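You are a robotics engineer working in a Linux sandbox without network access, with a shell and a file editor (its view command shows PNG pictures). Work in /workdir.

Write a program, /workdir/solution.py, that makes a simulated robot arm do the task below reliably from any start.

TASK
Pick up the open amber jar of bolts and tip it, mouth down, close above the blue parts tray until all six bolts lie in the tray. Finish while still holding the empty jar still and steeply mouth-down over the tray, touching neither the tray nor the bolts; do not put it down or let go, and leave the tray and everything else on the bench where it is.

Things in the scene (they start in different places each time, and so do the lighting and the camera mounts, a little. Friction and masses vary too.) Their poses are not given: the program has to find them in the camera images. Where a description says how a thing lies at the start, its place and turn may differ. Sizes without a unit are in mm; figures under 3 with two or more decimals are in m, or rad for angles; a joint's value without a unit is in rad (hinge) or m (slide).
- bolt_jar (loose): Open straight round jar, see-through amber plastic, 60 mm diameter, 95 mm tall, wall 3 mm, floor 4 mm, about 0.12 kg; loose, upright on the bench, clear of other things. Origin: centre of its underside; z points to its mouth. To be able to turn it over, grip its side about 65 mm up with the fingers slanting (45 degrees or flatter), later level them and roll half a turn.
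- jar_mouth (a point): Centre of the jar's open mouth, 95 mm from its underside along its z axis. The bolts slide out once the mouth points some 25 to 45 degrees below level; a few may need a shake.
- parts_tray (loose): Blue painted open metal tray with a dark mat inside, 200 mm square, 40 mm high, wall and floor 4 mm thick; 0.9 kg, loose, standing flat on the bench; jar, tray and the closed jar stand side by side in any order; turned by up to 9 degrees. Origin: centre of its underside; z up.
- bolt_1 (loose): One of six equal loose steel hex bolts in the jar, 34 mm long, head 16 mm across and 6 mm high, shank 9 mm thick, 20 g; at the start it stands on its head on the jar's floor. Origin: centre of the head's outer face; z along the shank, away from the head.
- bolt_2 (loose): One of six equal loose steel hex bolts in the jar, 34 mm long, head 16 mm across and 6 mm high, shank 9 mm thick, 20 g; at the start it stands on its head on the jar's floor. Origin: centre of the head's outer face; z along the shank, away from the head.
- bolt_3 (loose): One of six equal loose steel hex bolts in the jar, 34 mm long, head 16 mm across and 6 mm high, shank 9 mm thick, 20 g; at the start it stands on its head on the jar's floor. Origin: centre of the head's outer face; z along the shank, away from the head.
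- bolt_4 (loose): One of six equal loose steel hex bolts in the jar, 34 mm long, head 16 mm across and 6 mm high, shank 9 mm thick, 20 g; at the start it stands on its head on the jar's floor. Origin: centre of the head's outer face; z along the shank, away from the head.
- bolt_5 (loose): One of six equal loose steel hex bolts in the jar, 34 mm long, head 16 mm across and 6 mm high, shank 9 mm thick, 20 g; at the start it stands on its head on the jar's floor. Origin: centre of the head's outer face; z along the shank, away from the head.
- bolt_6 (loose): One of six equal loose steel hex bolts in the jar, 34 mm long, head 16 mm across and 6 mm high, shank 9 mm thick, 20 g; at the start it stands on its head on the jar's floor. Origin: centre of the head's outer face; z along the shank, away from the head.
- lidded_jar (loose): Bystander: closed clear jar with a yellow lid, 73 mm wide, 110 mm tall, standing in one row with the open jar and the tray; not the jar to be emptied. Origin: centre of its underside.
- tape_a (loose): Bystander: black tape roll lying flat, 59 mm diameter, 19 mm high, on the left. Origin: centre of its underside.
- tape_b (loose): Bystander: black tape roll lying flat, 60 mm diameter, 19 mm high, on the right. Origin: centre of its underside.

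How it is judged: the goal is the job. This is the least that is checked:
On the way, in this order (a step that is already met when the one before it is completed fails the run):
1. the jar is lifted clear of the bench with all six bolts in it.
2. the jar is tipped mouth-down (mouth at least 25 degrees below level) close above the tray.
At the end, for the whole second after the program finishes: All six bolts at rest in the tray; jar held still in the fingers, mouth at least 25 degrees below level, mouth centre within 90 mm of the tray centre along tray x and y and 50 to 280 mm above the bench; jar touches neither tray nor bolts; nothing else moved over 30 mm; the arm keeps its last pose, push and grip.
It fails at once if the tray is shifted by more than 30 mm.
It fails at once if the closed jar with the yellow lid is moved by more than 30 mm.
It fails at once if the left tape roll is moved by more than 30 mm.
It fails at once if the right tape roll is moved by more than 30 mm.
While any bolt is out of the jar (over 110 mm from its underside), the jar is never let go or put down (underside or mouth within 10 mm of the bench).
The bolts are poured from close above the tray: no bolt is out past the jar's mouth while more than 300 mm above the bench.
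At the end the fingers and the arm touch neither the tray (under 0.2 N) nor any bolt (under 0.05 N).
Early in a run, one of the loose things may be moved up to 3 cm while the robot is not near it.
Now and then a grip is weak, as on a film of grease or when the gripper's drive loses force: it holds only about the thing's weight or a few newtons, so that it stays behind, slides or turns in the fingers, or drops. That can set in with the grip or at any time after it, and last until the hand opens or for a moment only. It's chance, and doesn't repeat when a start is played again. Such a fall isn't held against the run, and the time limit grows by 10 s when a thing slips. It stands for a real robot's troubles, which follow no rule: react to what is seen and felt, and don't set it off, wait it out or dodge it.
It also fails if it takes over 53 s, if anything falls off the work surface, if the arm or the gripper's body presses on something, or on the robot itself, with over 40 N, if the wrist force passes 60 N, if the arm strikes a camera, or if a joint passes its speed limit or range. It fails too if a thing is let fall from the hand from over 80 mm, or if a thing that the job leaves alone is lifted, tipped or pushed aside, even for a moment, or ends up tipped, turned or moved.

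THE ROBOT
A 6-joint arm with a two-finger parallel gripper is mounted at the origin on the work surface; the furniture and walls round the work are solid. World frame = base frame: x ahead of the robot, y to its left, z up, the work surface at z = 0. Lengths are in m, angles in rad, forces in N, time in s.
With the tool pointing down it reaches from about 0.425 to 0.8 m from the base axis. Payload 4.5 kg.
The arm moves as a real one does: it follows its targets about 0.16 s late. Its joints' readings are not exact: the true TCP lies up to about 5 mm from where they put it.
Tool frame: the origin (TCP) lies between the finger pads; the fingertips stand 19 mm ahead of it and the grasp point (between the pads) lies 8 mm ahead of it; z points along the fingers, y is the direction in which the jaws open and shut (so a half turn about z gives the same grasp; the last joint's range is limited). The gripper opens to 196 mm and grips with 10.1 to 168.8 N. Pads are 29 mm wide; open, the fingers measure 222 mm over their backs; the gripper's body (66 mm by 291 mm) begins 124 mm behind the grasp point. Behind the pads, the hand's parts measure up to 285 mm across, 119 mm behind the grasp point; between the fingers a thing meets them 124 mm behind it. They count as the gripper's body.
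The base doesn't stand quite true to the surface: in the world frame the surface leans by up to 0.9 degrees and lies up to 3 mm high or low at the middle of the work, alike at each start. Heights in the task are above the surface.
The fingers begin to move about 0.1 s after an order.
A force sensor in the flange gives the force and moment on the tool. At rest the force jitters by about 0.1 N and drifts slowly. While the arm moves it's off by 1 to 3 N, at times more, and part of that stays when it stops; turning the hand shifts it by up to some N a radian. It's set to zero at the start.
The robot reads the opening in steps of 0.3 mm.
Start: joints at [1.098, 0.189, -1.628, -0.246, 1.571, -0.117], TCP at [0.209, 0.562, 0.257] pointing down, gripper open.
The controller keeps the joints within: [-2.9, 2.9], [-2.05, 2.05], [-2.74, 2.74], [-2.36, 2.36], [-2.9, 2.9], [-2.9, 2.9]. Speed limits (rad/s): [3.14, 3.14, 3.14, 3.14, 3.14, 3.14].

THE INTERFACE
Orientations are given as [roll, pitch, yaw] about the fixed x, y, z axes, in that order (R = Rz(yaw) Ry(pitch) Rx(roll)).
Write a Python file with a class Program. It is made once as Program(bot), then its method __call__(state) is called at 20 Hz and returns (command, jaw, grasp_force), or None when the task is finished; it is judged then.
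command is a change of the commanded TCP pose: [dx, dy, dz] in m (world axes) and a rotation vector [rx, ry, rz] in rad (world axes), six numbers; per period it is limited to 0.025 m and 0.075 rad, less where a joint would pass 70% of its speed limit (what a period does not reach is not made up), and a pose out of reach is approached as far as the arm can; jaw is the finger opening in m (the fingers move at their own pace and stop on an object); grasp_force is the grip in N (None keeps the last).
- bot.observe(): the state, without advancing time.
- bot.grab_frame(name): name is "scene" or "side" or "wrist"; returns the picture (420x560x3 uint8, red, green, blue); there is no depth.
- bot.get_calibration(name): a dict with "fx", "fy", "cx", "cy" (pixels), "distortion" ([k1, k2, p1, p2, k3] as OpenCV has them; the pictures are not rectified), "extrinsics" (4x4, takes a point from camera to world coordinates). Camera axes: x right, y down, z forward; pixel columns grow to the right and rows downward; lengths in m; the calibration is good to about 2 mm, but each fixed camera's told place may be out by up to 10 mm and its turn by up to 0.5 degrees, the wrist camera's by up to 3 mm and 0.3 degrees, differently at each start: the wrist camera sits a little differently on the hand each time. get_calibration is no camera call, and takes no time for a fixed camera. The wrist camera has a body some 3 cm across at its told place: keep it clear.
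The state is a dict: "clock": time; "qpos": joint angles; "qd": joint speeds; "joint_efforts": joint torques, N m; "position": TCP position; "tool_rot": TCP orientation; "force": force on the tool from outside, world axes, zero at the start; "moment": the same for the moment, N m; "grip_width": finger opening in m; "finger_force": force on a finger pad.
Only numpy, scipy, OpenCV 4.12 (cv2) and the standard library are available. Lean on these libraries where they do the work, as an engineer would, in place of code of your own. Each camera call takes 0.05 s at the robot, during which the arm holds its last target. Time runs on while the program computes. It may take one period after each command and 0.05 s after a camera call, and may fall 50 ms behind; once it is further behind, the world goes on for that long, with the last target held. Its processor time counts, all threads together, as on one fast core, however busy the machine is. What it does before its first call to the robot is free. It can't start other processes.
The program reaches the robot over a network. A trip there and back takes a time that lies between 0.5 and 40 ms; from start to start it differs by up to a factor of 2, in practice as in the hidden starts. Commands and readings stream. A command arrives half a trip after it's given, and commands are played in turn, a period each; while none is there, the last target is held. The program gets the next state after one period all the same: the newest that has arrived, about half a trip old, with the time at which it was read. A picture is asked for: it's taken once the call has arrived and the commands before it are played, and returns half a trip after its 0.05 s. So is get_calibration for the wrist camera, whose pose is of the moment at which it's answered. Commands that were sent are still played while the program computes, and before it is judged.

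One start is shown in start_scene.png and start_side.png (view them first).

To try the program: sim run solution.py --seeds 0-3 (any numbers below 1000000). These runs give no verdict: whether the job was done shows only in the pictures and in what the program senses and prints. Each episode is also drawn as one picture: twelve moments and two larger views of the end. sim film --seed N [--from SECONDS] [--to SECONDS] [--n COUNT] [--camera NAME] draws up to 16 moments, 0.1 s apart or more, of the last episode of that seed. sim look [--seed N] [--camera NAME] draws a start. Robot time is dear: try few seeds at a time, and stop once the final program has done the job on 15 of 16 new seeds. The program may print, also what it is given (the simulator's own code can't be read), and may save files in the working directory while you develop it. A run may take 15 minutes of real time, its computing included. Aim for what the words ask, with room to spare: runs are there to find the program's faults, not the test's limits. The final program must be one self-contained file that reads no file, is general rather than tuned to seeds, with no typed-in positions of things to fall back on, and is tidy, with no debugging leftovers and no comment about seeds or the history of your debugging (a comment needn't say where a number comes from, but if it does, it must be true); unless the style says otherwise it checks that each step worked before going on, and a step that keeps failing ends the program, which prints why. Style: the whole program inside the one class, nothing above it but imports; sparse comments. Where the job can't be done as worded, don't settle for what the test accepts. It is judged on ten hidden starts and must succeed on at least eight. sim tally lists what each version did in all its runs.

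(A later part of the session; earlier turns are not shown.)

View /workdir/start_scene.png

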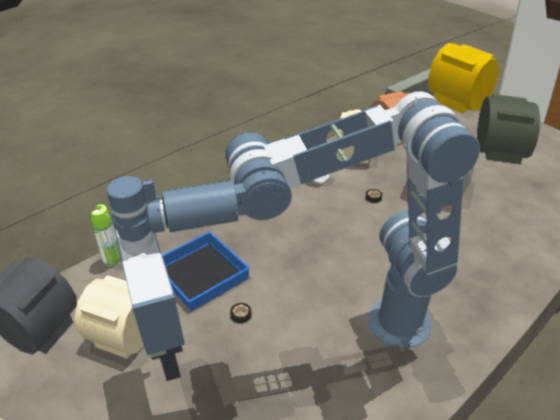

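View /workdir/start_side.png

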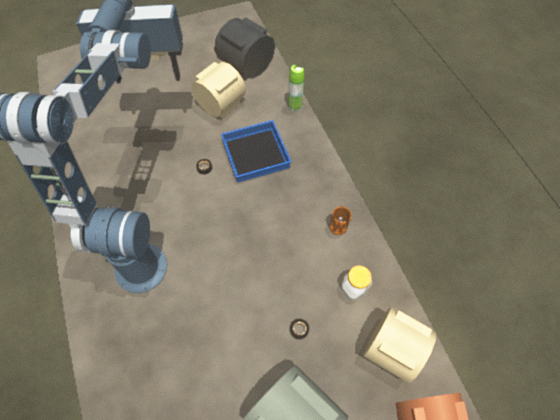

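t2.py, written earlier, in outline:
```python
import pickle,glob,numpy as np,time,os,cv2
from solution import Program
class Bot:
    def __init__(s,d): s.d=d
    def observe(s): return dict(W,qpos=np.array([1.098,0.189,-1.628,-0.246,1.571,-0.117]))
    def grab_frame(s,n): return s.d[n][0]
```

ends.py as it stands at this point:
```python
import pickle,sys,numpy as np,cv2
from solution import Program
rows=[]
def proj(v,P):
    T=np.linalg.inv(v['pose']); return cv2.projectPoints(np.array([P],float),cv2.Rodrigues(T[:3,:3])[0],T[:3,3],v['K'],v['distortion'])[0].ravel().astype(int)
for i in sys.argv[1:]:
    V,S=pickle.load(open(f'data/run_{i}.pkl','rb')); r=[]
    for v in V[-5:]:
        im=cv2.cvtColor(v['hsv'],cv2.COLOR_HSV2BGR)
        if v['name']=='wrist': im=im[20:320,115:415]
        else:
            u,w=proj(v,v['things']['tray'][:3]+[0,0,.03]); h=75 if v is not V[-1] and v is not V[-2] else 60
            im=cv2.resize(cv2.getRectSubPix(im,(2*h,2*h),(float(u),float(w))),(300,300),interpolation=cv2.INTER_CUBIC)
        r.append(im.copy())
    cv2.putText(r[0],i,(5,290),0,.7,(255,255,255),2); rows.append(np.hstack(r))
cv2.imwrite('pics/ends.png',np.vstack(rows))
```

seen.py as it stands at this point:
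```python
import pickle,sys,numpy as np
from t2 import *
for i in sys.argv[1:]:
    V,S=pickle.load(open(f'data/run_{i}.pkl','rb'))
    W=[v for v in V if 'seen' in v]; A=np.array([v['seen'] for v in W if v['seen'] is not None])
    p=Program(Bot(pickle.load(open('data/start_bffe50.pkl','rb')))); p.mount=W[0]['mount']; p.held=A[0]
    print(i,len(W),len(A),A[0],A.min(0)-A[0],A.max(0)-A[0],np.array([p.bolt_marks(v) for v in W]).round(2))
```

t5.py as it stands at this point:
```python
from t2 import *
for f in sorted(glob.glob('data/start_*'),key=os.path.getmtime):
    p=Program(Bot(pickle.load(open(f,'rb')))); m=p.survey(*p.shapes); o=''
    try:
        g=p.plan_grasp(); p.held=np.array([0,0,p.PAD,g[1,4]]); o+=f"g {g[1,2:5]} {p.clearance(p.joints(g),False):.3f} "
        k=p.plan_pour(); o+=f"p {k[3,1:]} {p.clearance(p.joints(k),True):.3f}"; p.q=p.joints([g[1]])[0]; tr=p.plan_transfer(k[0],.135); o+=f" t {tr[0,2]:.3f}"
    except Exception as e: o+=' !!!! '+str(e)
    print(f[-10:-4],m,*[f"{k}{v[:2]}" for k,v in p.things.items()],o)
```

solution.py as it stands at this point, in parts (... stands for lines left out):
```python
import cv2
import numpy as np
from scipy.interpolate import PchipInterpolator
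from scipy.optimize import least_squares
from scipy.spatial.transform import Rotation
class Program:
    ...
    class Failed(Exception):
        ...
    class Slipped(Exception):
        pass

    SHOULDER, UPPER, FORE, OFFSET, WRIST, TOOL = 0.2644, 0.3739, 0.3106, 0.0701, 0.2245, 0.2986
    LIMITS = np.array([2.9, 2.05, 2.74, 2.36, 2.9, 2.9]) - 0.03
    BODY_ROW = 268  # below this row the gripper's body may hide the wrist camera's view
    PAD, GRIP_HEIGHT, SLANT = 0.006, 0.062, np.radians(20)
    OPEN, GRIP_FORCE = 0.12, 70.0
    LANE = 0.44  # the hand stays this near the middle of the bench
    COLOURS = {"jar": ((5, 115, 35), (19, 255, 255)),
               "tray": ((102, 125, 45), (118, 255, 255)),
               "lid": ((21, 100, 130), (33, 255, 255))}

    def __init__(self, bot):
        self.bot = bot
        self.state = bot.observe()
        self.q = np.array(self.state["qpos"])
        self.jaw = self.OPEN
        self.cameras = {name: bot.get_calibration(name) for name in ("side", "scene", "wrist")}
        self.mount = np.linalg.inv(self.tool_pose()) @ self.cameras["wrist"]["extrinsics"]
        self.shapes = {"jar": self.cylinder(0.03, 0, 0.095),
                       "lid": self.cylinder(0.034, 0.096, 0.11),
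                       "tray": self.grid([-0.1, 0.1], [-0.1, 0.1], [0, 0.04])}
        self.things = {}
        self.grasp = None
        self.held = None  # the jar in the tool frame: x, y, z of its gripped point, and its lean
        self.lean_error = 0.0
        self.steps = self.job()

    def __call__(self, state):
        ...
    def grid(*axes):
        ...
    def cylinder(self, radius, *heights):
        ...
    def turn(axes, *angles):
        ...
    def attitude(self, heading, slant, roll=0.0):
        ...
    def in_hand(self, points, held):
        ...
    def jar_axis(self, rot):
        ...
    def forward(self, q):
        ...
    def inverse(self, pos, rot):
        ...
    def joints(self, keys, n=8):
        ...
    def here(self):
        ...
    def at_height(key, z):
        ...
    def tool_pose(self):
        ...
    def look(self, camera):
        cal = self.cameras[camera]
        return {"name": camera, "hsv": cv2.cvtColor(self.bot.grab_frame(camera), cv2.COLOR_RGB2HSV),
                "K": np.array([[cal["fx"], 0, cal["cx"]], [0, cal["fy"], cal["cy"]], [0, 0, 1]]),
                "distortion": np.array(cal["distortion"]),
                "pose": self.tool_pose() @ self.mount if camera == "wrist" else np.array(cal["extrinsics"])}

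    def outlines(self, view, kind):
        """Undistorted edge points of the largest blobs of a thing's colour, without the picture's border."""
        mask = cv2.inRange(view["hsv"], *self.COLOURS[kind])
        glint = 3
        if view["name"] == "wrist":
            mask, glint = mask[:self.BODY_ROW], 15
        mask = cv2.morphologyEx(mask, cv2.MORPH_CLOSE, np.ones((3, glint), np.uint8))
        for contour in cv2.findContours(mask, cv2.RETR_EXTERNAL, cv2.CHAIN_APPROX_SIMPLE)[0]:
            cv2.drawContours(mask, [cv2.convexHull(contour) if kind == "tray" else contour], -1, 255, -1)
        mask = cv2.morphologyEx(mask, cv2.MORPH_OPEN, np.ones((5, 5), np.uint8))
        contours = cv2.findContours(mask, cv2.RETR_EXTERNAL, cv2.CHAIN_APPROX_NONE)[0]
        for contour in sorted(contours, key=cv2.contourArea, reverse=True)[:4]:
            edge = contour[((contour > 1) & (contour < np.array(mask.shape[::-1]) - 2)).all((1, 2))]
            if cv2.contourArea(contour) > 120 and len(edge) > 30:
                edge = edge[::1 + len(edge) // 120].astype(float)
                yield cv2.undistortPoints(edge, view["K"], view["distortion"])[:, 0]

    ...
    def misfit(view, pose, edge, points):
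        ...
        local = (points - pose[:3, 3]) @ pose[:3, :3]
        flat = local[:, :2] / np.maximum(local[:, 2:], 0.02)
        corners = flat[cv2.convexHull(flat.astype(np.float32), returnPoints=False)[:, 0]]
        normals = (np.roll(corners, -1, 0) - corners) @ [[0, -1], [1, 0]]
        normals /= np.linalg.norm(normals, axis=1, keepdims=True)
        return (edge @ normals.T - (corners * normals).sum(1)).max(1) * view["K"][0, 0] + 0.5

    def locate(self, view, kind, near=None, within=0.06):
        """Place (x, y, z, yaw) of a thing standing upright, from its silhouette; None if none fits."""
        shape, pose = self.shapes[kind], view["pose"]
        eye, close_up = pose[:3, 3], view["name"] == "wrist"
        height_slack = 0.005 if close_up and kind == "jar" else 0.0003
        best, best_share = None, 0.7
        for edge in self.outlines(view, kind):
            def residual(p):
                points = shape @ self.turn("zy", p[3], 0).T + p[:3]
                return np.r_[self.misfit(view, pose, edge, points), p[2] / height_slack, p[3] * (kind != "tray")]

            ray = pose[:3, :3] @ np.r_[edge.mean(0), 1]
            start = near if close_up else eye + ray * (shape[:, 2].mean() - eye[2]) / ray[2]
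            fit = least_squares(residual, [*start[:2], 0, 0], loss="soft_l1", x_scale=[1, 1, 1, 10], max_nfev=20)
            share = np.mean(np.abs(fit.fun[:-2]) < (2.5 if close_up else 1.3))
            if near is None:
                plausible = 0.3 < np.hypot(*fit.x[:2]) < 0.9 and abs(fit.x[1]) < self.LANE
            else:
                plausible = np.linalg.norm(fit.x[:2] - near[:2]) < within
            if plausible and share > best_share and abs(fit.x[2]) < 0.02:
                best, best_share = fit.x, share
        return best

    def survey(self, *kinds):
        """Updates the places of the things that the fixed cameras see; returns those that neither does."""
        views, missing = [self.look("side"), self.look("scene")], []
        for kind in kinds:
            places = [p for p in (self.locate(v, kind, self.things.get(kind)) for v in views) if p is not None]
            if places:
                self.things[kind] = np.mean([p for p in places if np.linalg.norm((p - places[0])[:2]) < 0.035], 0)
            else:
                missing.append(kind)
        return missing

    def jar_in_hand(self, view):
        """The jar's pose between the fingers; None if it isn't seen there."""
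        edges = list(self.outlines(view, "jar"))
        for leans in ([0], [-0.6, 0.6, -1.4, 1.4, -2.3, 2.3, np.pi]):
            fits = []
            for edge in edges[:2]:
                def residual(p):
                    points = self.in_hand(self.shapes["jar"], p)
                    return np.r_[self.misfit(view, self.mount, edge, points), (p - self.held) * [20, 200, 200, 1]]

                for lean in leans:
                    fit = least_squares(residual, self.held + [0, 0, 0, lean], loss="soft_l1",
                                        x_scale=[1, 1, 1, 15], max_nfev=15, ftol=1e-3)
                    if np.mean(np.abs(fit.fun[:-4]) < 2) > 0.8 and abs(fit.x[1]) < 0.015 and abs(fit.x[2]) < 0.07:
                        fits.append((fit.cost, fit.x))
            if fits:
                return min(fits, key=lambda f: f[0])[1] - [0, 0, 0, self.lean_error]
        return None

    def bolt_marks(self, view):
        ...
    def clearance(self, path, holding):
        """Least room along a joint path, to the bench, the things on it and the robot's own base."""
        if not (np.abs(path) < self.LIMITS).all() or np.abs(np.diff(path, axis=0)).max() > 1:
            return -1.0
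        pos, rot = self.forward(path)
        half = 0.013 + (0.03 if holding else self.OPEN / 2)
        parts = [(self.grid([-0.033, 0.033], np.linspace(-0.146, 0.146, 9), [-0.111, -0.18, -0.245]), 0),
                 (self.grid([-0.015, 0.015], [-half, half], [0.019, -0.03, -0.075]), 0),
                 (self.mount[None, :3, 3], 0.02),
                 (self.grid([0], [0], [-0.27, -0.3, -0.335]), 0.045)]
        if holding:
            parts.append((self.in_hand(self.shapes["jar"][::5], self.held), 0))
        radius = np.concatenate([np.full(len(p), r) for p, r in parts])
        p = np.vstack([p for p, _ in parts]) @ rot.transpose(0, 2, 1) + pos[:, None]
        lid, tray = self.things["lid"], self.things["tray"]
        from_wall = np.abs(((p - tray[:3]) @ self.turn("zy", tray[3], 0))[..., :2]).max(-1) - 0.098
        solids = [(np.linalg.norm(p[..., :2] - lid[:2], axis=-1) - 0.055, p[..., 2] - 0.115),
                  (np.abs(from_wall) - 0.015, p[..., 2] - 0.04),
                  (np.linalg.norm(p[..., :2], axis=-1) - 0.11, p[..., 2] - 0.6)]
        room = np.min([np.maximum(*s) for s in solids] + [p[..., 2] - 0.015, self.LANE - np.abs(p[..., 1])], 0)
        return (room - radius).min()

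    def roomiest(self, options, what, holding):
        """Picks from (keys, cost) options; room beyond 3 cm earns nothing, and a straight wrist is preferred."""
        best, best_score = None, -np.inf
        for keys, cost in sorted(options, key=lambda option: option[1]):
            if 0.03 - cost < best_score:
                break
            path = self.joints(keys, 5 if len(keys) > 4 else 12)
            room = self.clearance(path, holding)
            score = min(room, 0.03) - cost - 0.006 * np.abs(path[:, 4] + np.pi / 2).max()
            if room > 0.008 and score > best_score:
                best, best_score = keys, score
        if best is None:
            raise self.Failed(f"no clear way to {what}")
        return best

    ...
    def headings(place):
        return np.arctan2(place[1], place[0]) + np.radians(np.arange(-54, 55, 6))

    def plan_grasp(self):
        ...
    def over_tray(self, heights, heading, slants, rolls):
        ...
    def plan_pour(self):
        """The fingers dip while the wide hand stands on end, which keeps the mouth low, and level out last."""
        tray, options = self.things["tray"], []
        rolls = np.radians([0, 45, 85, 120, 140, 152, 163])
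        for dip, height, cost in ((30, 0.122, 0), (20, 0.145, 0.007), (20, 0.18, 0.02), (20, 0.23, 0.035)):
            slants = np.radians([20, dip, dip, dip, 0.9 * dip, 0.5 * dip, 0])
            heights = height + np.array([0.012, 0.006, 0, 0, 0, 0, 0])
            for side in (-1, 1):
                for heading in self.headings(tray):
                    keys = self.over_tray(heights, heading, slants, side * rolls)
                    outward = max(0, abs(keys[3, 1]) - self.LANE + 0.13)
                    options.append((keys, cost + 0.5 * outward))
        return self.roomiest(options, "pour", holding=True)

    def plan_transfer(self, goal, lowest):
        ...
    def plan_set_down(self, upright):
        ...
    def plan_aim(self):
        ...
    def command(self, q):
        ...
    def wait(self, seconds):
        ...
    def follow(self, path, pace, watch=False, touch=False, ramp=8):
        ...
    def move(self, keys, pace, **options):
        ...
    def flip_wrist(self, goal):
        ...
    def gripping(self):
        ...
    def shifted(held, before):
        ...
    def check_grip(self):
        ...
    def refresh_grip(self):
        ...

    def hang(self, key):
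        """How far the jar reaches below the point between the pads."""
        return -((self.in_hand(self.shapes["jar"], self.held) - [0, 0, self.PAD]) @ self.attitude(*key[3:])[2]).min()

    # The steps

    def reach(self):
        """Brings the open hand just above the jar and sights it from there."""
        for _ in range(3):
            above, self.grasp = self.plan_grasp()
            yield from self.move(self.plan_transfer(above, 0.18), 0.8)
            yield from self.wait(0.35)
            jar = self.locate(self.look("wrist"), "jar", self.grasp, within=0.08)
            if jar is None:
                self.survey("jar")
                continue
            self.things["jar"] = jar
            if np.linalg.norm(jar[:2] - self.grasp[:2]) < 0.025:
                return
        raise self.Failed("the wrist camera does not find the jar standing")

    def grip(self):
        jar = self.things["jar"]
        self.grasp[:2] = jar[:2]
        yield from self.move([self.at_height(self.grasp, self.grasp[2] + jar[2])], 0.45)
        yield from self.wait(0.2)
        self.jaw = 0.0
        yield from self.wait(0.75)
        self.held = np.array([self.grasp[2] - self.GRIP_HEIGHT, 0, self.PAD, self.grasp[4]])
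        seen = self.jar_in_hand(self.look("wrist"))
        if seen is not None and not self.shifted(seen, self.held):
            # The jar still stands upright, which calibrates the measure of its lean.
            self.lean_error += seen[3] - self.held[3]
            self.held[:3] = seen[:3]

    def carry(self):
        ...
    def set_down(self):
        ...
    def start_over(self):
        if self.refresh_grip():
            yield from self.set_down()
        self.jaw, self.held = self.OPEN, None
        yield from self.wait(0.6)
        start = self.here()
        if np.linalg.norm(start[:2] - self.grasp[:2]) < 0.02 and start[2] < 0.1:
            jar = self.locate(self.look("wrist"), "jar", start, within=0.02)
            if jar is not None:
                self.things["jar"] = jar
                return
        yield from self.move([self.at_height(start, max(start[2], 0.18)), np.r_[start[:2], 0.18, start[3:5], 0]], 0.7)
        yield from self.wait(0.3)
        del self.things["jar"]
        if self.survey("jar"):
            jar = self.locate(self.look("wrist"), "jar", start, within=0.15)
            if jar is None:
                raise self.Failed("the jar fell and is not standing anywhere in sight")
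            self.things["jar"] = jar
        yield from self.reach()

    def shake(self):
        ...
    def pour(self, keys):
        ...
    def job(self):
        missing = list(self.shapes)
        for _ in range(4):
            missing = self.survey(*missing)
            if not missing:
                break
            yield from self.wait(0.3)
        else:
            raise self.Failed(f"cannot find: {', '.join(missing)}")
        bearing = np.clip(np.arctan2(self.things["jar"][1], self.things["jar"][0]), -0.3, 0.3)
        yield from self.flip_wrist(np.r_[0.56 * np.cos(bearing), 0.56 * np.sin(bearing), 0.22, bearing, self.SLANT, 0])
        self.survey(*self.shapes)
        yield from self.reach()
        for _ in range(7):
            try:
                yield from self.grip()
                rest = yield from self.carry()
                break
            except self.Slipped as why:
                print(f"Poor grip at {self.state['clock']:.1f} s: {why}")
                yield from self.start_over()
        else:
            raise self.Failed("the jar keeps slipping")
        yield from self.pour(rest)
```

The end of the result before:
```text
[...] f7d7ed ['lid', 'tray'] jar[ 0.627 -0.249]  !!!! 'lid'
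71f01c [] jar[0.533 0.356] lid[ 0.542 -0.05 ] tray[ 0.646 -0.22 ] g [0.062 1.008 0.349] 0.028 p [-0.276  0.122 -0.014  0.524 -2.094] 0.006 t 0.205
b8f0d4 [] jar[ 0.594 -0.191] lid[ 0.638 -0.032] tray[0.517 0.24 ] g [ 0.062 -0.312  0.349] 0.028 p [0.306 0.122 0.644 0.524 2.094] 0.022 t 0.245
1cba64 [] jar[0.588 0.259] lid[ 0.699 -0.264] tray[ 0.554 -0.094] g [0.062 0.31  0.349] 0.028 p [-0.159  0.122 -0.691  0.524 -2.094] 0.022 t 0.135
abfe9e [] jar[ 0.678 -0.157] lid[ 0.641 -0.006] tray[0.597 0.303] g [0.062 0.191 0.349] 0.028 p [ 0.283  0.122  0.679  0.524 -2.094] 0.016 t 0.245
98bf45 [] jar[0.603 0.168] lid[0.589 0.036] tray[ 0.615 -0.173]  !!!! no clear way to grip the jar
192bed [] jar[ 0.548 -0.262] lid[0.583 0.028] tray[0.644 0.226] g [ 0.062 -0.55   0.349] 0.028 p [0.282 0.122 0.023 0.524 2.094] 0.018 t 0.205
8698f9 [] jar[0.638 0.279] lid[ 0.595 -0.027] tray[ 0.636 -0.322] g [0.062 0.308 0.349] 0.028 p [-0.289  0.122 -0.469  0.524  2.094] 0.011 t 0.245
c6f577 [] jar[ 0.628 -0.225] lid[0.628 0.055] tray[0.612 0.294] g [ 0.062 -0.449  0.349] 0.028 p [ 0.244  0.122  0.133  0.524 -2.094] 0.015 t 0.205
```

```bash
cd /workdir; cat > m4.py <<'E'
from t2 import *
ims=[]
for h in ('f7d7ed','8860dd','5cb430','8698f9','71f01c','4f9052'):
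    d=pickle.load(open(f'data/start_{h}.pkl','rb')); im,c=d['side']
    T=np.linalg.inv(c['extrinsics']);K=np.array([[c['fx'],0,c['cx']],[0,c['fy'],c['cy']],[0,0,1]])
    o=im[:,:,::-1].copy()
    for y in (.44,.5,-.44):
        uv=cv2.projectPoints(np.array([[x,y,0] for x in np.linspace(.2,.8,10)]),cv2.Rodrigues(T[:3,:3])[0],T[:3,3],K,c['distortion'])[0]
        cv2.polylines(o,[uv.astype(np.int32)],False,(0,0,255))
    ims.append(cv2.resize(o[:,120:480],None,fx=1.6,fy=1.6))
cv2.imwrite('pics/m.png',np.vstack([np.hstack(ims[:3]),np.hstack(ims[3:])]))
d=pickle.load(open('data/start_f7d7ed.pkl','rb')); h=cv2.cvtColor(d['side'][0],cv2.COLOR_RGB2HSV)
cv2.imwrite('pics/k.png',np.hstack([cv2.inRange(h,*Program.COLOURS[k]) for k in ('tray','lid','jar')]+[h[...,1]]))
E
python3 m4.py
```

View /workdir/pics/m.png

View /workdir/pics/k.png

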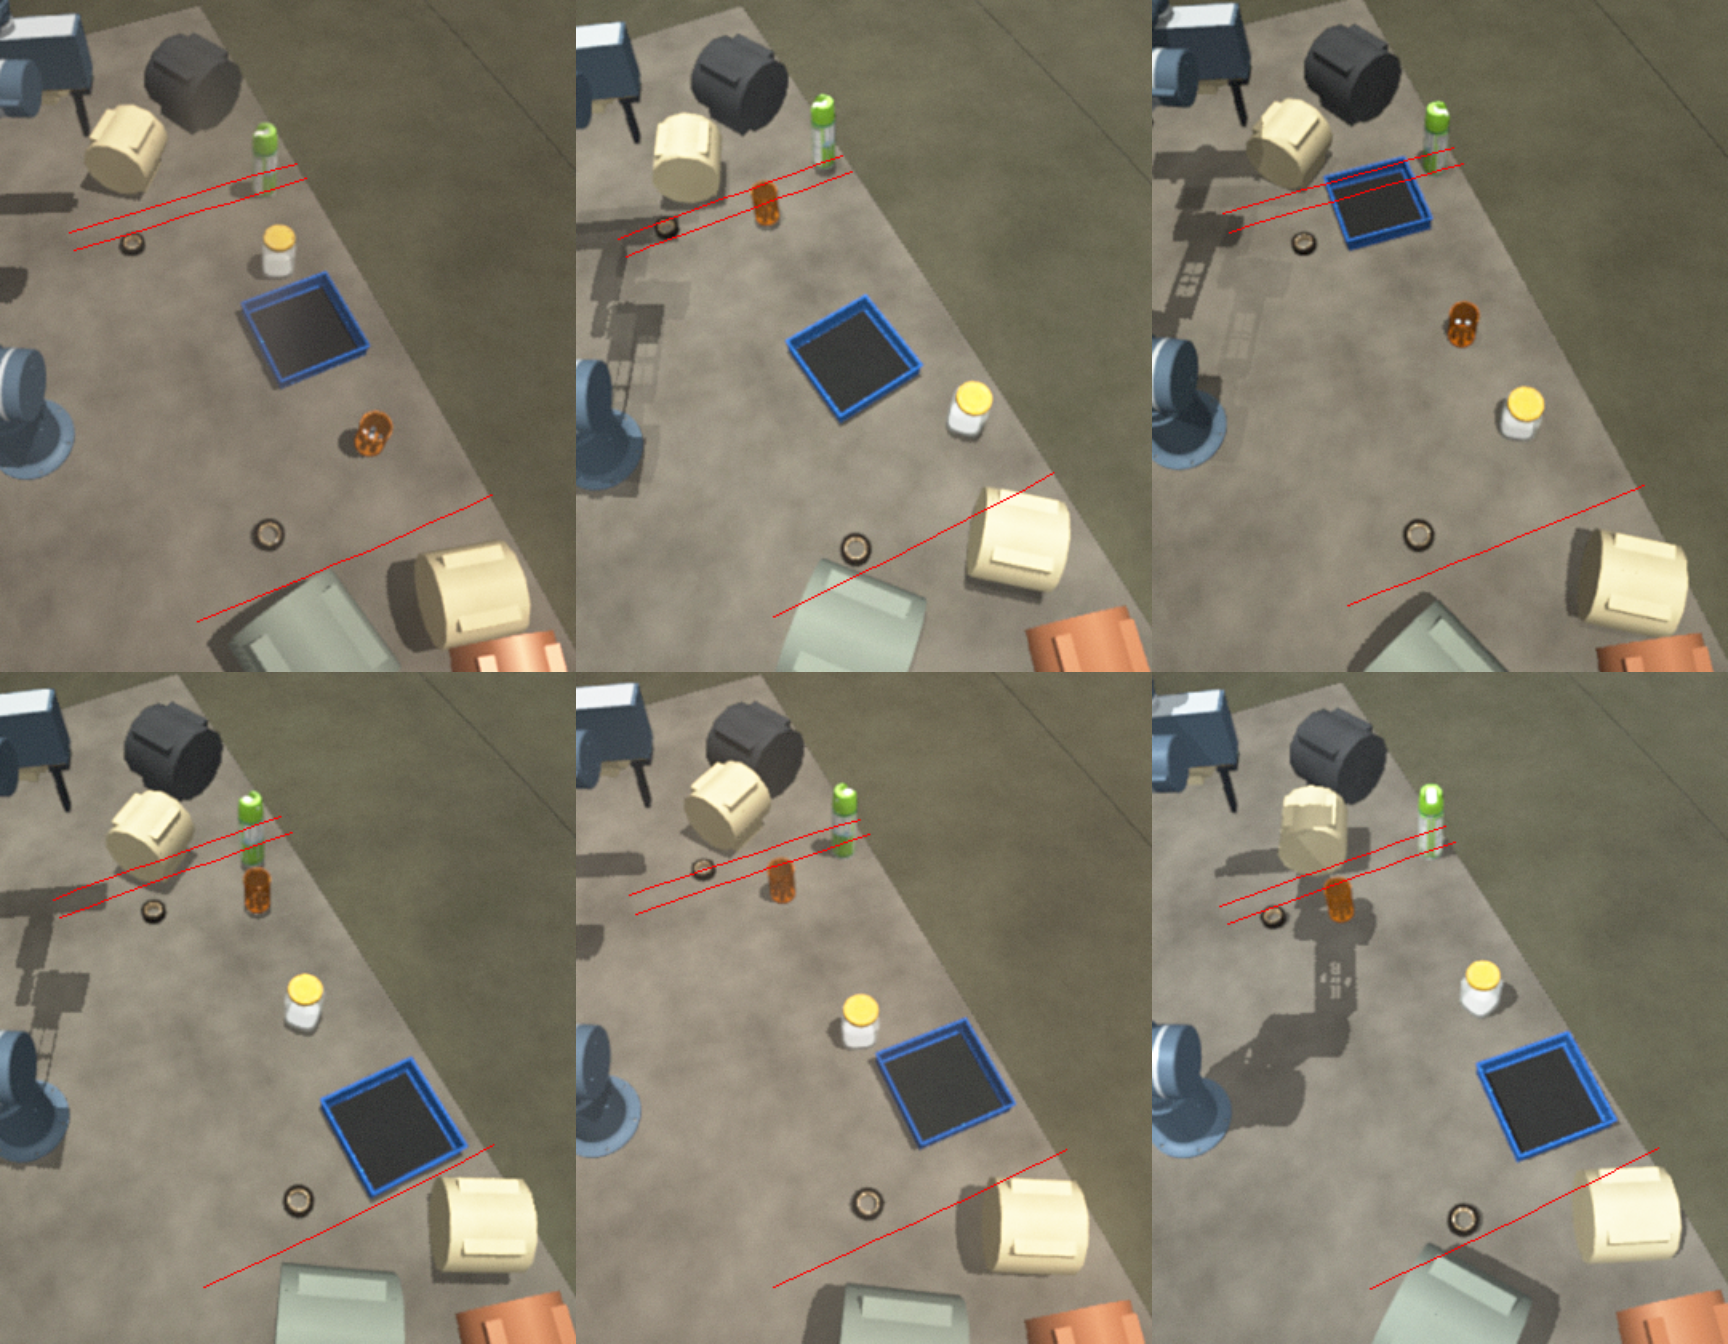

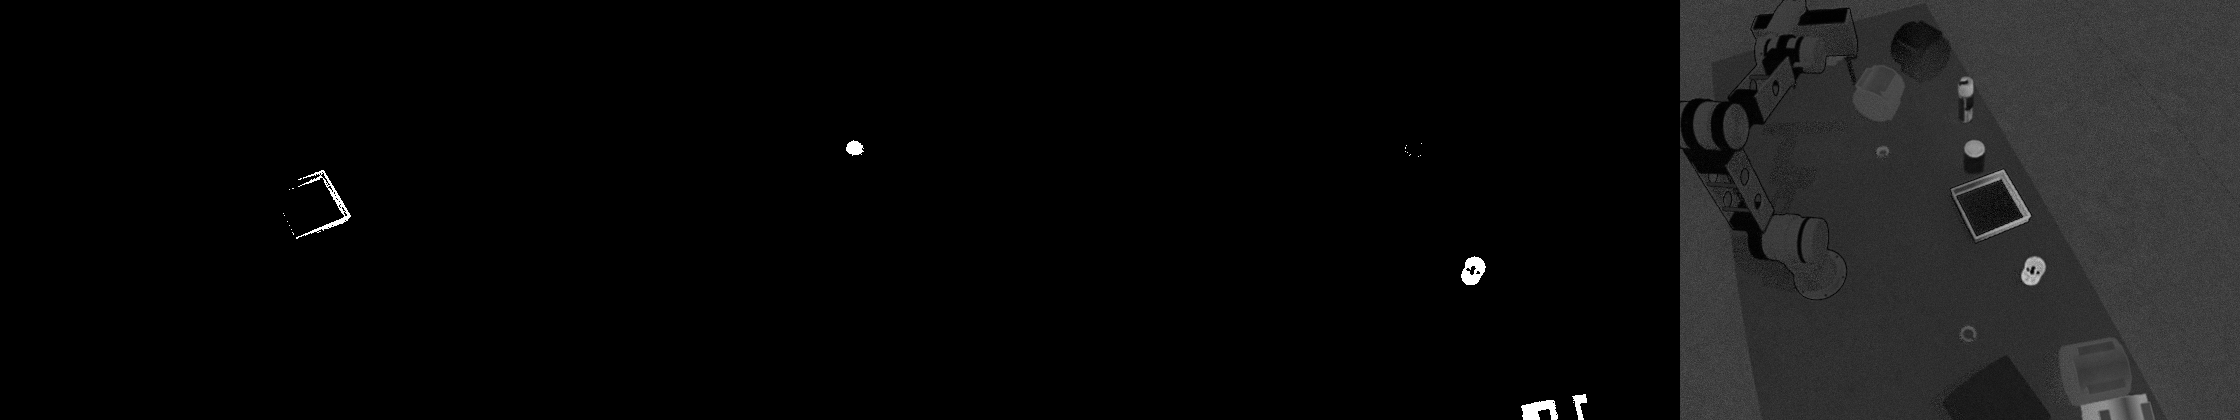

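```bash
cd /workdir; python3 - <<'E'
s=open('solution.py').read()
def rep(a,b):
    global s
    assert a in s,a
    s=s.replace(a,b)
rep("OPEN, GRIP_FORCE = 0.12, 70.0","OPEN, GRIP_FORCE = 0.092, 70.0")
rep("LANE = 0.44  # the hand stays this near the middle of the bench","LANE = 0.41  # the hand strays as little as it can further than this from the middle of the bench")
rep('"lid": ((21, 100, 130)','"lid": ((20, 100, 110)')
rep("        self.things = {}\n","        self.things = {}\n        self.skew = np.zeros(4)  # how far the scene camera disagrees with the side camera\n")
rep("def outlines(self, view, kind):","def outlines(self, view, kind, vividness=1.0):")
rep('''        mask = cv2.inRange(view["hsv"], *self.COLOURS[kind])
''','''        (hue, saturation, value), top = self.COLOURS[kind]
        mask = cv2.inRange(view["hsv"], (hue, round(vividness * saturation), value), top)
''')
rep('''    def locate(self, view, kind, near=None, within=0.06):
        """Place (x, y, z, yaw) of a thing standing upright, from its silhouette; None if none fits."""
''','''    def locate(self, view, kind, near=None, within=0.06):
        """Place (x, y, z, yaw) of a thing standing upright; None if no silhouette fits. Glare pales the colours."""
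        for vividness in (1.0, 0.8, 0.62):
            place = self.match(view, kind, self.outlines(view, kind, vividness), near, within)
            if place is not None:
                return place
        return None

    def match(self, view, kind, edges, near, within):
''')
rep('''        best, best_share = None, 0.7
        for edge in self.outlines(view, kind):''','''        best, best_share = None, 0.7
        for edge in edges:''')
rep('''            fit = least_squares(residual, [*start[:2], 0, 0]''','''            if not (0.3 < np.hypot(*start[:2]) < 0.9 and abs(start[1]) < 0.5):
                continue
            fit = least_squares(residual, [*start[:2], 0, 0]''')
rep('''            if near is None:
                plausible = 0.3 < np.hypot(*fit.x[:2]) < 0.9 and abs(fit.x[1]) < self.LANE
            else:
                plausible = np.linalg.norm(fit.x[:2] - near[:2]) < within
''','''            plausible = near is None or np.linalg.norm(fit.x[:2] - near[:2]) < within
''')
rep("(2.5 if close_up else 1.3)","(2.5 if close_up else 1.5)")
old=s[s.index("        views, missing = "):s.index("    def jar_in_hand")]
rep(old,'''        views = self.look("side"), self.look("scene")
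        seen = {kind: [self.locate(view, kind, self.things.get(kind)) for view in views] for kind in kinds}
        skews = [b - a for a, b in seen.values() if a is not None and b is not None and np.hypot(*(b - a)[:2]) < 0.035]
        if skews:
            self.skew[:2] = np.mean(skews, 0)[:2]
        for kind, (side, scene) in seen.items():
            if side is not None:
                self.things[kind] = side + self.skew / 2
            elif scene is not None:
                self.things[kind] = scene - self.skew / 2
        return [kind for kind, places in seen.items() if all(place is None for place in places)]

''')
rep('''"""Least room along a joint path, to the bench, the things on it and the robot's own base."""''','''"""Least room along a joint path (to the bench, the things and the robot's base), and its reach sideways."""''')
rep("            return -1.0\n","            return -1.0, 0.0\n")
rep("axis=-1) - 0.055, p","axis=-1) - 0.05, p")
rep('''[p[..., 2] - 0.015, self.LANE - np.abs(p[..., 1])], 0)
        return (room - radius).min()''','''[p[..., 2] - 0.015], 0)
        return (room - radius).min(), (np.abs(p[..., 1]) + radius).max()''')
rep('''        best, best_score = None, -np.inf
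''','''        best, best_score = None, -np.inf
        widest = max([self.LANE + 0.025] + [abs(place[1]) + 0.11 for place in self.things.values()])
''')
rep('''            room = self.clearance(path, holding)
            score = min(room, 0.03) - cost - 0.006 * np.abs(path[:, 4] + np.pi / 2).max()
            if room > 0.008 and score > best_score:''','''            room, sideways = self.clearance(path, holding)
            score = (np.interp(room, [0, 0.012, 0.03], [-0.04, 0.012, 0.03]) - cost - max(0, sideways - self.LANE)
                     - 0.006 * np.abs(path[:, 4] + np.pi / 2).max())
            if room > 0.004 and sideways < widest and score > best_score:''')
rep("np.arange(-54, 55, 6)","np.arange(-60, 61, 6)")
rep("self.LANE + 0.13)","self.LANE + 0.12)")
rep('''            if np.linalg.norm(jar[:2] - self.grasp[:2]) < 0.025:
                return
''','''            offset = jar[:2] - self.grasp[:2]
            if np.linalg.norm(offset) < 0.025:
                yield from self.move([above + np.r_[offset, 0, 0, 0, 0]], 0.45, ramp=5)
                return
''')
rep("yield from self.wait(0.75)","yield from self.wait(0.65)")
rep('''        self.jaw, self.held = self.OPEN, None
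        yield from self.wait(0.6)''','''        self.jaw, self.held = self.OPEN, None
        yield from self.wait(0.7)''')
old=s[s.index("        missing = list(self.shapes)"):s.index("        yield from self.reach()\n        for _ in range(7)")]
rep(old,'''        self.survey(*self.shapes)
        bearing = np.clip(np.arctan2(*self.things["jar"][1::-1]), -0.3, 0.3) if "jar" in self.things else 0.0
        yield from self.flip_wrist(np.r_[0.56 * np.cos(bearing), 0.56 * np.sin(bearing), 0.22, bearing, self.SLANT, 0])
        yield from self.find_things()
''')
rep('''    def reach(self):''','''    def find_things(self):
        """Looks again now that the arm has moved, and swings it aside while something is still unseen."""
        for bearing in (0.35, -0.35, None):
            missing = [kind for kind in self.survey(*self.shapes) if kind not in self.things]
            if not missing:
                return
            if bearing is not None:
                yield from self.follow([np.r_[bearing, self.q[1:]]], 0.6)
                yield from self.wait(0.3)
        raise self.Failed(f"cannot find: {', '.join(missing)}")

    def reach(self):''')
open('solution.py','w').write(s)
E
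sed -i 's/{p.clearance(p.joints(g),False):.3f}/{np.array(p.clearance(p.joints(g),False))} q5 {p.joints(g)[-1,4]:.1f}/; s/{p.clearance(p.joints(k),True):.3f}/{np.array(p.clearance(p.joints(k),True))} q5 {p.joints(k)[-1,4]:.1f}/' t5.py; python3 t5.py
cat > t6.py <<'E'
from t2 import *
rng=np.random.default_rng(1)
d=pickle.load(open('data/start_bffe50.pkl','rb')); res=[]
for it in range(400):
    while True:
        ys=rng.permutation([rng.uniform(-.33,-.13),rng.uniform(-.13,.2),rng.uniform(.15,.41)])
        jar=np.r_[rng.uniform(.44,.71),ys[0],0,0]; lid=np.r_[rng.uniform(.45,.71),ys[1],0,0]; tray=np.r_[rng.uniform(.49,.68),min(ys[2],.39),0,rng.uniform(-.15,.15)]
        if np.abs(jar-tray)[:2].max()>.17 and np.abs(lid-tray)[:2].max()>.16 and np.linalg.norm(jar-lid)>.12 and np.diff(np.sort(ys)).min()>.105 and np.hypot(*jar[:2])<.76: break
    p=Program(Bot(d)); p.things=dict(jar=jar,lid=lid,tray=tray)
    try:
        g=p.plan_grasp(); cg=p.clearance(p.joints(g),False)
        b=np.clip(np.arctan2(jar[1],jar[0]),-.3,.3); p.q=p.joints([np.r_[.56*np.cos(b),.56*np.sin(b),.22,b,p.SLANT,0]])[0]; p.plan_transfer(g[0],.18)
        p.held=np.array([g[1,2]-.062,0,p.PAD,g[1,4]]); k=p.plan_pour(); pp=p.joints(k); p.q=p.joints([g[1]])[0]
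        tr=p.plan_transfer(k[0],.135)
        res.append([*cg,np.degrees(g[1,4]),p.joints(g)[-1,4],*p.clearance(pp,True),k[3,2],pp[:,4].min(),pp[:,4].max(),tr[0,2],*p.clearance(p.joints(tr),True)])
    except p.Failed as e: print(e,p.things)
res=np.array(res); print(np.percentile(res,[0,2,10,50,90,98,100],axis=0))
E
python3 t6.py
```

```text
dbf3de [] jar[ 0.581 -0.226] lid[0.549 0.008] tray[0.639 0.297] g [ 0.062 -0.161  0.349] [0.028 0.354] q5 -2.1 p [ 0.255  0.18   0.33   0.349 -2.094] [0.032 0.403] q5 -1.6 t 0.205
f058c9 [] jar[0.584 0.348] lid[ 0.466 -0.239] tray[ 0.632 -0.131] g [0.062 0.642 0.349] [0.028 0.406] q5 -1.9 p [-0.107  0.122 -0.623  0.524  2.094] [0.011 0.192] q5 -1.0 t 0.135
bffe50 [] jar[0.507 0.048] lid[ 0.635 -0.276] tray[0.601 0.316] g [ 0.062 -0.116  0.349] [0.028 0.223] q5 -1.4 p [ 0.282  0.18   0.484  0.349 -2.094] [0.039 0.399] q5 -1.8 t 0.135
8f6194 [] jar[0.499 0.36 ] lid[ 0.543 -0.274] tray[0.662 0.094] g [0.062 0.939 0.349] [0.028 0.409] q5 -2.3 p [0.159 0.122 0.455 0.524 2.094] [0.022 0.227] q5 -2.2 t 0.135
fbe554 [] jar[0.543 0.072] lid[0.544 0.254] tray[ 0.637 -0.125] g [0.062 0.446 0.349] [0.02  0.175] q5 -2.4 p [-0.19   0.122 -0.717  0.524 -2.094] [0.022 0.258] q5 -0.9 t 0.135
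33cc85 [] jar[0.698 0.002] lid[0.679 0.309] tray[ 0.651 -0.282] g [ 0.062 -0.102  0.349] [0.028 0.174] q5 -1.6 p [-0.235  0.122 -0.2    0.524  2.094] [0.014 0.406] q5 -2.0 t 0.135
70a6a0 [] jar[ 0.646 -0.207] lid[ 0.644 -0.035] tray[0.64  0.218] g [ 0.062 -0.101  0.349] [0.028 0.343] q5 -2.1 p [0.284 0.122 0.433 0.524 2.094] [0.023 0.351] q5 -1.9 t 0.245
8dde25 [] jar[0.558 0.042] lid[ 0.575 -0.238] tray[0.55  0.267] g [ 0.062 -0.03   0.349] [0.028 0.196] q5 -1.6 p [ 0.217  0.122  0.138  0.524 -2.094] [0.017 0.398] q5 -1.3 t 0.135
5516c5 [] jar[0.605 0.038] lid[ 0.616 -0.254] tray[0.648 0.289] g [ 0.062 -0.042  0.349] [0.028 0.195] q5 -1.6 p [ 0.242  0.122  0.21   0.524 -2.094] [0.017 0.411] q5 -1.4 t 0.135
b05d47 [] jar[ 0.547 -0.14 ] lid[0.605 0.292] tray[0.649 0.102] g [ 0.062 -0.356  0.349] [0.028 0.243] q5 -1.6 p [ 0.045  0.122 -0.054  0.524 -2.094] [0.018 0.261] q5 -1.4 t 0.135
67626c [] jar[0.469 0.102] lid[ 0.622 -0.247] tray[0.628 0.313] g [ 0.062 -0.1    0.349] [0.028 0.274] q5 -1.2 p [ 0.278  0.18   0.463  0.349 -2.094] [0.039 0.4  ] q5 -1.8 t 0.135
747c08 [] jar[ 0.599 -0.164] lid[0.542 0.283] tray[0.649 0.091] g [ 0.062 -0.372  0.349] [0.028 0.264] q5 -1.6 p [0.157 0.122 0.453 0.524 2.094] [0.022 0.224] q5 -2.2 t 0.135
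5cb430 [] jar[ 0.599 -0.01 ] lid[ 0.625 -0.235] tray[0.55  0.386] g [ 0.062 -0.121  0.349] [0.028 0.167] q5 -1.6 p [ 0.368  0.122  0.717  0.524 -2.094] [0.014 0.436] q5 -2.0 t 0.135
dbff61 [] jar[0.658 0.098] lid[0.604 0.212] tray[ 0.639 -0.221] g [0.062 0.357 0.349] [0.017 0.2  ] q5 -2.1 p [-0.287  0.122 -0.648  0.524 -2.094] [0.022 0.354] q5 -1.3 t 0.135
dd6f31 [] jar[0.552 0.217] lid[ 0.651 -0.271] tray[ 0.564 -0.017] g [0.062 0.27  0.349] [0.028 0.331] q5 -1.6 p [-0.083  0.122 -0.553  0.524 -2.094] [0.023 0.237] q5 -0.9 t 0.135
ccfec7 [] jar[0.629 0.194] lid[ 0.631 -0.222] tray[ 0.505 -0.063] g [0.062 0.194 0.349] [0.028 0.318] q5 -1.6 p [-0.129  0.122 -0.439  0.524 -2.094] [0.022 0.196] q5 -1.3 t 0.135
2b213f [] jar[ 0.553 -0.233] lid[0.614 0.283] tray[ 0.545 -0.021] g [ 0.062 -0.398  0.349] [0.028 0.329] q5 -1.8 p [-0.087  0.122 -0.562  0.524 -2.094] [0.023 0.234] q5 -0.9 t 0.135
9bb3a4 [] jar[0.6   0.154] lid[ 0.641 -0.235] tray[ 0.595 -0.049] g [0.062 0.042 0.349] [0.028 0.296] q5 -1.4 p [0.007 0.122 0.023 0.524 2.094] [0.018 0.2  ] q5 -1.9 t 0.135
4f9052 [] jar[0.457 0.345] lid[ 0.639 -0.01 ] tray[ 0.649 -0.26 ] g [0.062 0.647 0.349] [0.028 0.403] q5 -1.8 p [-0.208  0.122 -0.067  0.524  2.094] [0.018 0.399] q5 -2.2 t 0.245
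8c8857 [] jar[ 0.481 -0.007] lid[0.568 0.251] tray[ 0.635 -0.161] g [ 0.062 -0.329  0.349] [0.028 0.217] q5 -1.2 p [-0.227  0.122 -0.667  0.524 -2.094] [0.022 0.294] q5 -1.1 t 0.135
82abff [] jar[0.53 0.15] lid[ 0.623 -0.005] tray[ 0.544 -0.216] g [0.062 0.17  0.349] [0.028 0.277] q5 -1.6 p [-0.282  0.122 -0.483  0.524 -2.094] [0.022 0.349] q5 -1.7 t 0.205
7294e2 [] jar[0.631 0.122] lid[ 0.621 -0.275] tray[0.6   0.341] g [0.062 0.086 0.349] [0.028 0.259] q5 -1.6 p [ 0.318  0.122  0.622  0.524 -2.094] [0.013 0.403] q5 -2.0 t 0.135
5f7b0f [] jar[ 0.691 -0.096] lid[ 0.589 -0.287] tray[0.586 0.335] g [ 0.062 -0.243  0.349] [0.028 0.214] q5 -1.6 p [ 0.303  0.18   0.519  0.349 -2.094] [0.039 0.413] q5 -1.8 t 0.135
8860dd [] jar[0.548 0.403] lid[ 0.701 -0.26 ] tray[ 0.557 -0.041] g [0.062 1.158 0.349] [0.028 0.442] q5 -2.5 p [-0.105  0.122 -0.387  0.524 -2.094] [0.023 0.188] q5 -1.3 t 0.135
6726c0 [] jar[0.449 0.169] lid[0.644 0.017] tray[ 0.562 -0.184] g [0.062 0.046 0.349] [0.028 0.31 ] q5 -1.2 p [-0.25   0.122 -0.526  0.524 -2.094] [0.023 0.317] q5 -1.5 t 0.135
533fab [] jar[ 0.538 -0.17 ] lid[0.559 0.254] tray[0.596 0.07 ] g [ 0.062 -0.411  0.349] [0.028 0.264] q5 -1.6 p [ 0.015  0.122  0.012  0.524 -2.094] [0.018 0.214] q5 -1.7 t 0.135
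11ffb0 [] jar[0.647 0.162] lid[ 0.63  -0.264] tray[ 0.503 -0.097] g [0.062 0.141 0.349] [0.028 0.293] q5 -1.6 p [-0.163  0.122 -0.504  0.524 -2.094] [0.022 0.23 ] q5 -1.3 t 0.135
f93ac9 [] jar[ 0.658 -0.06 ] lid[0.602 0.26 ] tray[ 0.644 -0.267] g [ 0.062 -0.195  0.349] [0.028 0.184] q5 -1.6 p [-0.219  0.122 -0.183  0.524  2.094] [0.017 0.393] q5 -2.0 t 0.135
c82d91 [] jar[ 0.696 -0.036] lid[ 0.607 -0.299] tray[0.578 0.175] g [0.062 0.053 0.349] [0.025 0.196] q5 -1.9 p [0.24  0.122 0.399 0.524 2.094] [0.022 0.308] q5 -1.9 t 0.135
f7d7ed [] jar[ 0.627 -0.249] lid[0.628 0.219] tray[0.611 0.034] g [ 0.062 -0.482  0.349] [0.028 0.333] q5 -1.6 p [-0.023  0.122 -0.049  0.524 -2.094] [0.018 0.192] q5 -1.6 t 0.135
71f01c [] jar[0.533 0.356] lid[ 0.541 -0.051] tray[ 0.646 -0.22 ] g [0.062 0.798 0.349] [0.028 0.41 ] q5 -2.1 p [-0.276  0.18  -0.014  0.349 -2.094] [0.033 0.394] q5 -2.3 t 0.245
b8f0d4 [] jar[ 0.601 -0.185] lid[ 0.645 -0.025] tray[0.517 0.24 ] g [ 0.062 -0.403  0.349] [0.028 0.28 ] q5 -1.6 p [ 0.19   0.122  0.121  0.524 -2.094] [0.017 0.373] q5 -1.3 t 0.245
1cba64 [] jar[0.588 0.259] lid[ 0.703 -0.267] tray[ 0.559 -0.097] g [0.062 0.31  0.349] [0.028 0.368] q5 -1.6 p [-0.163  0.122 -0.696  0.524 -2.094] [0.022 0.23 ] q5 -0.9 t 0.135
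abfe9e [] jar[ 0.678 -0.157] lid[ 0.641 -0.006] tray[0.597 0.303] g [0.062 0.191 0.349] [0.028 0.351] q5 -2.3 p [ 0.283  0.122  0.679  0.524 -2.094] [0.016 0.356] q5 -2.1 t 0.245
98bf45 [] jar[0.603 0.168] lid[0.596 0.036] tray[ 0.623 -0.172] g [0.062 0.062 0.349] [0.022 0.307] q5 -1.4 p [-0.235  0.122 -0.269  0.524 -2.094] [0.018 0.32 ] q5 -1.8 t 0.205
192bed [] jar[ 0.548 -0.262] lid[0.595 0.017] tray[0.656 0.216] g [ 0.062 -0.55   0.349] [0.028 0.335] q5 -1.6 p [0.271 0.122 0.004 0.524 2.094] [0.018 0.391] q5 -1.2 t 0.245
8698f9 [] jar[0.638 0.279] lid[ 0.603 -0.026] tray[ 0.643 -0.32 ] g [0.062 0.308 0.349] [0.028 0.388] q5 -1.6 p [-0.286  0.18  -0.463  0.349  2.094] [0.034 0.407] q5 -1.7 t 0.245
c6f577 [] jar[ 0.628 -0.225] lid[0.627 0.055] tray[0.612 0.294] g [ 0.062 -0.449  0.349] [0.028 0.313] q5 -1.6 p [ 0.248  0.122  0.238  0.524 -2.094] [0.012 0.412] q5 -1.4 t 0.245
no clear way to cross the bench {'jar': array([0.446, 0.38 , 0.   , 0.   ]), 'lid': array([0.665, 0.023, 0.   , 0.   ]), 'tray': array([ 0.502, -0.247,  0.   , -0.122])}
no clear way to grip the jar {'jar': array([ 0.604, -0.262,  0.   ,  0.   ]), 'lid': array([ 0.506, -0.117,  0.   ,  0.   ]), 'tray': array([ 0.622,  0.185,  0.   , -0.111])}
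no clear way to grip the jar {'jar': array([0.539, 0.365, 0.   , 0.   ]), 'lid': array([0.533, 0.17 , 0.   , 0.   ]), 'tray': array([ 0.633, -0.185,  0.   ,  0.047])}
[[ 0.004  0.158 20.    -2.72   0.01   0.182  0.122 -2.691 -2.371  0.135  0.007  0.211]
 [ 0.014  0.169 20.    -2.627  0.012  0.187  0.122 -2.478 -2.204  0.135  0.025  0.239]
 [ 0.02   0.195 20.    -2.205  0.014  0.223  0.122 -2.262 -2.052  0.135  0.028  0.277]
 [ 0.028  0.328 20.    -1.588  0.022  0.346  0.122 -1.714 -1.576  0.135  0.033  0.376]
 [ 0.028  0.409 20.    -1.198  0.026  0.411  0.18  -1.092 -0.917  0.245  0.053  0.421]
 [ 0.028  0.433 28.    -0.931  0.039  0.437  0.184 -0.991 -0.709  0.245  0.068  0.444]
 [ 0.028  0.473 36.    -0.474  0.039  0.448  0.23  -0.883 -0.609  0.245  0.068  0.473]]
```

```bash
cd /workdir; python3 - <<'E'
s=open('solution.py').read()
s=s.replace("""        for dip, height, cost in ((30, 0.122, 0), (20, 0.145, 0.007), (20, 0.18, 0.02), (20, 0.23, 0.035)):
""","""        for dip, height, cost in ((30, 0.122, 0), (30, 0.134, 0.008), (20, 0.15, 0.016), (20, 0.18, 0.035),
                                  (20, 0.23, 0.05)):
""")
open('solution.py','w').write(s)
E
python3 t5.py | awk '{print $1, $(NF-13),$(NF-12),$(NF-11),$(NF-10),$(NF-9),$(NF-8),$(NF-7),$(NF-6),$(NF-5),$(NF-4)}' | column -c 200; cat solution.py tail.py > dev.py; for s in 101 106 208 215 222; do sim run dev.py --seeds $s-$s | grep -v "drawn\|printed\|^1 run" & done; wait; python3 ends.py 5cb430 dbff61 8860dd f7d7ed 8698f9
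```

View /workdir/pics/ends.png

```text
seed 215: ran (22.87 s, 0.12 s of it while the program computed)
  peaks (forces smoothed over 0.04 s; joint_speed as a share of its limit): {'wrist_N': 5.49, 'joint_speed': 0.5}
    id f7d7ed
    Jar empty; mouth 63 degrees down, 92 mm up, 14 mm from the tray's centre
    end at 18.2
seed 101: ran (23.44 s, 0.07 s of it while the program computed)
  peaks (forces smoothed over 0.04 s; joint_speed as a share of its limit): {'wrist_N': 5.31, 'joint_speed': 0.47}
    id 5cb430
    Jar empty; mouth 63 degrees down, 103 mm up, 15 mm from the tray's centre
    end at 18.5
seed 106: ran (23.67 s, 0.17 s of it while the program computed)
  peaks (forces smoothed over 0.04 s; joint_speed as a share of its limit): {'wrist_N': 5.28, 'joint_speed': 0.46}
    id dbff61
    Jar empty; mouth 64 degrees down, 104 mm up, 14 mm from the tray's centre
    end at 18.6
seed 208: ran (24.22 s, 0.13 s of it while the program computed)
  peaks (forces smoothed over 0.04 s; joint_speed as a share of its limit): {'wrist_N': 5.25, 'joint_speed': 0.44}
    id 8860dd
    Jar empty; mouth 65 degrees down, 104 mm up, 15 mm from the tray's centre
    end at 19.4
seed 222: ran (25.37 s, 0.1 s of it while the program computed)
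  peaks (forces smoothed over 0.04 s; joint_speed as a share of its limit): {'wrist_N': 5.42, 'joint_speed': 0.44}
    id 8698f9
    Jar empty; mouth 64 degrees down, 105 mm up, 15 mm from the tray's centre
    end at 20.4
bash: column: command not found
```

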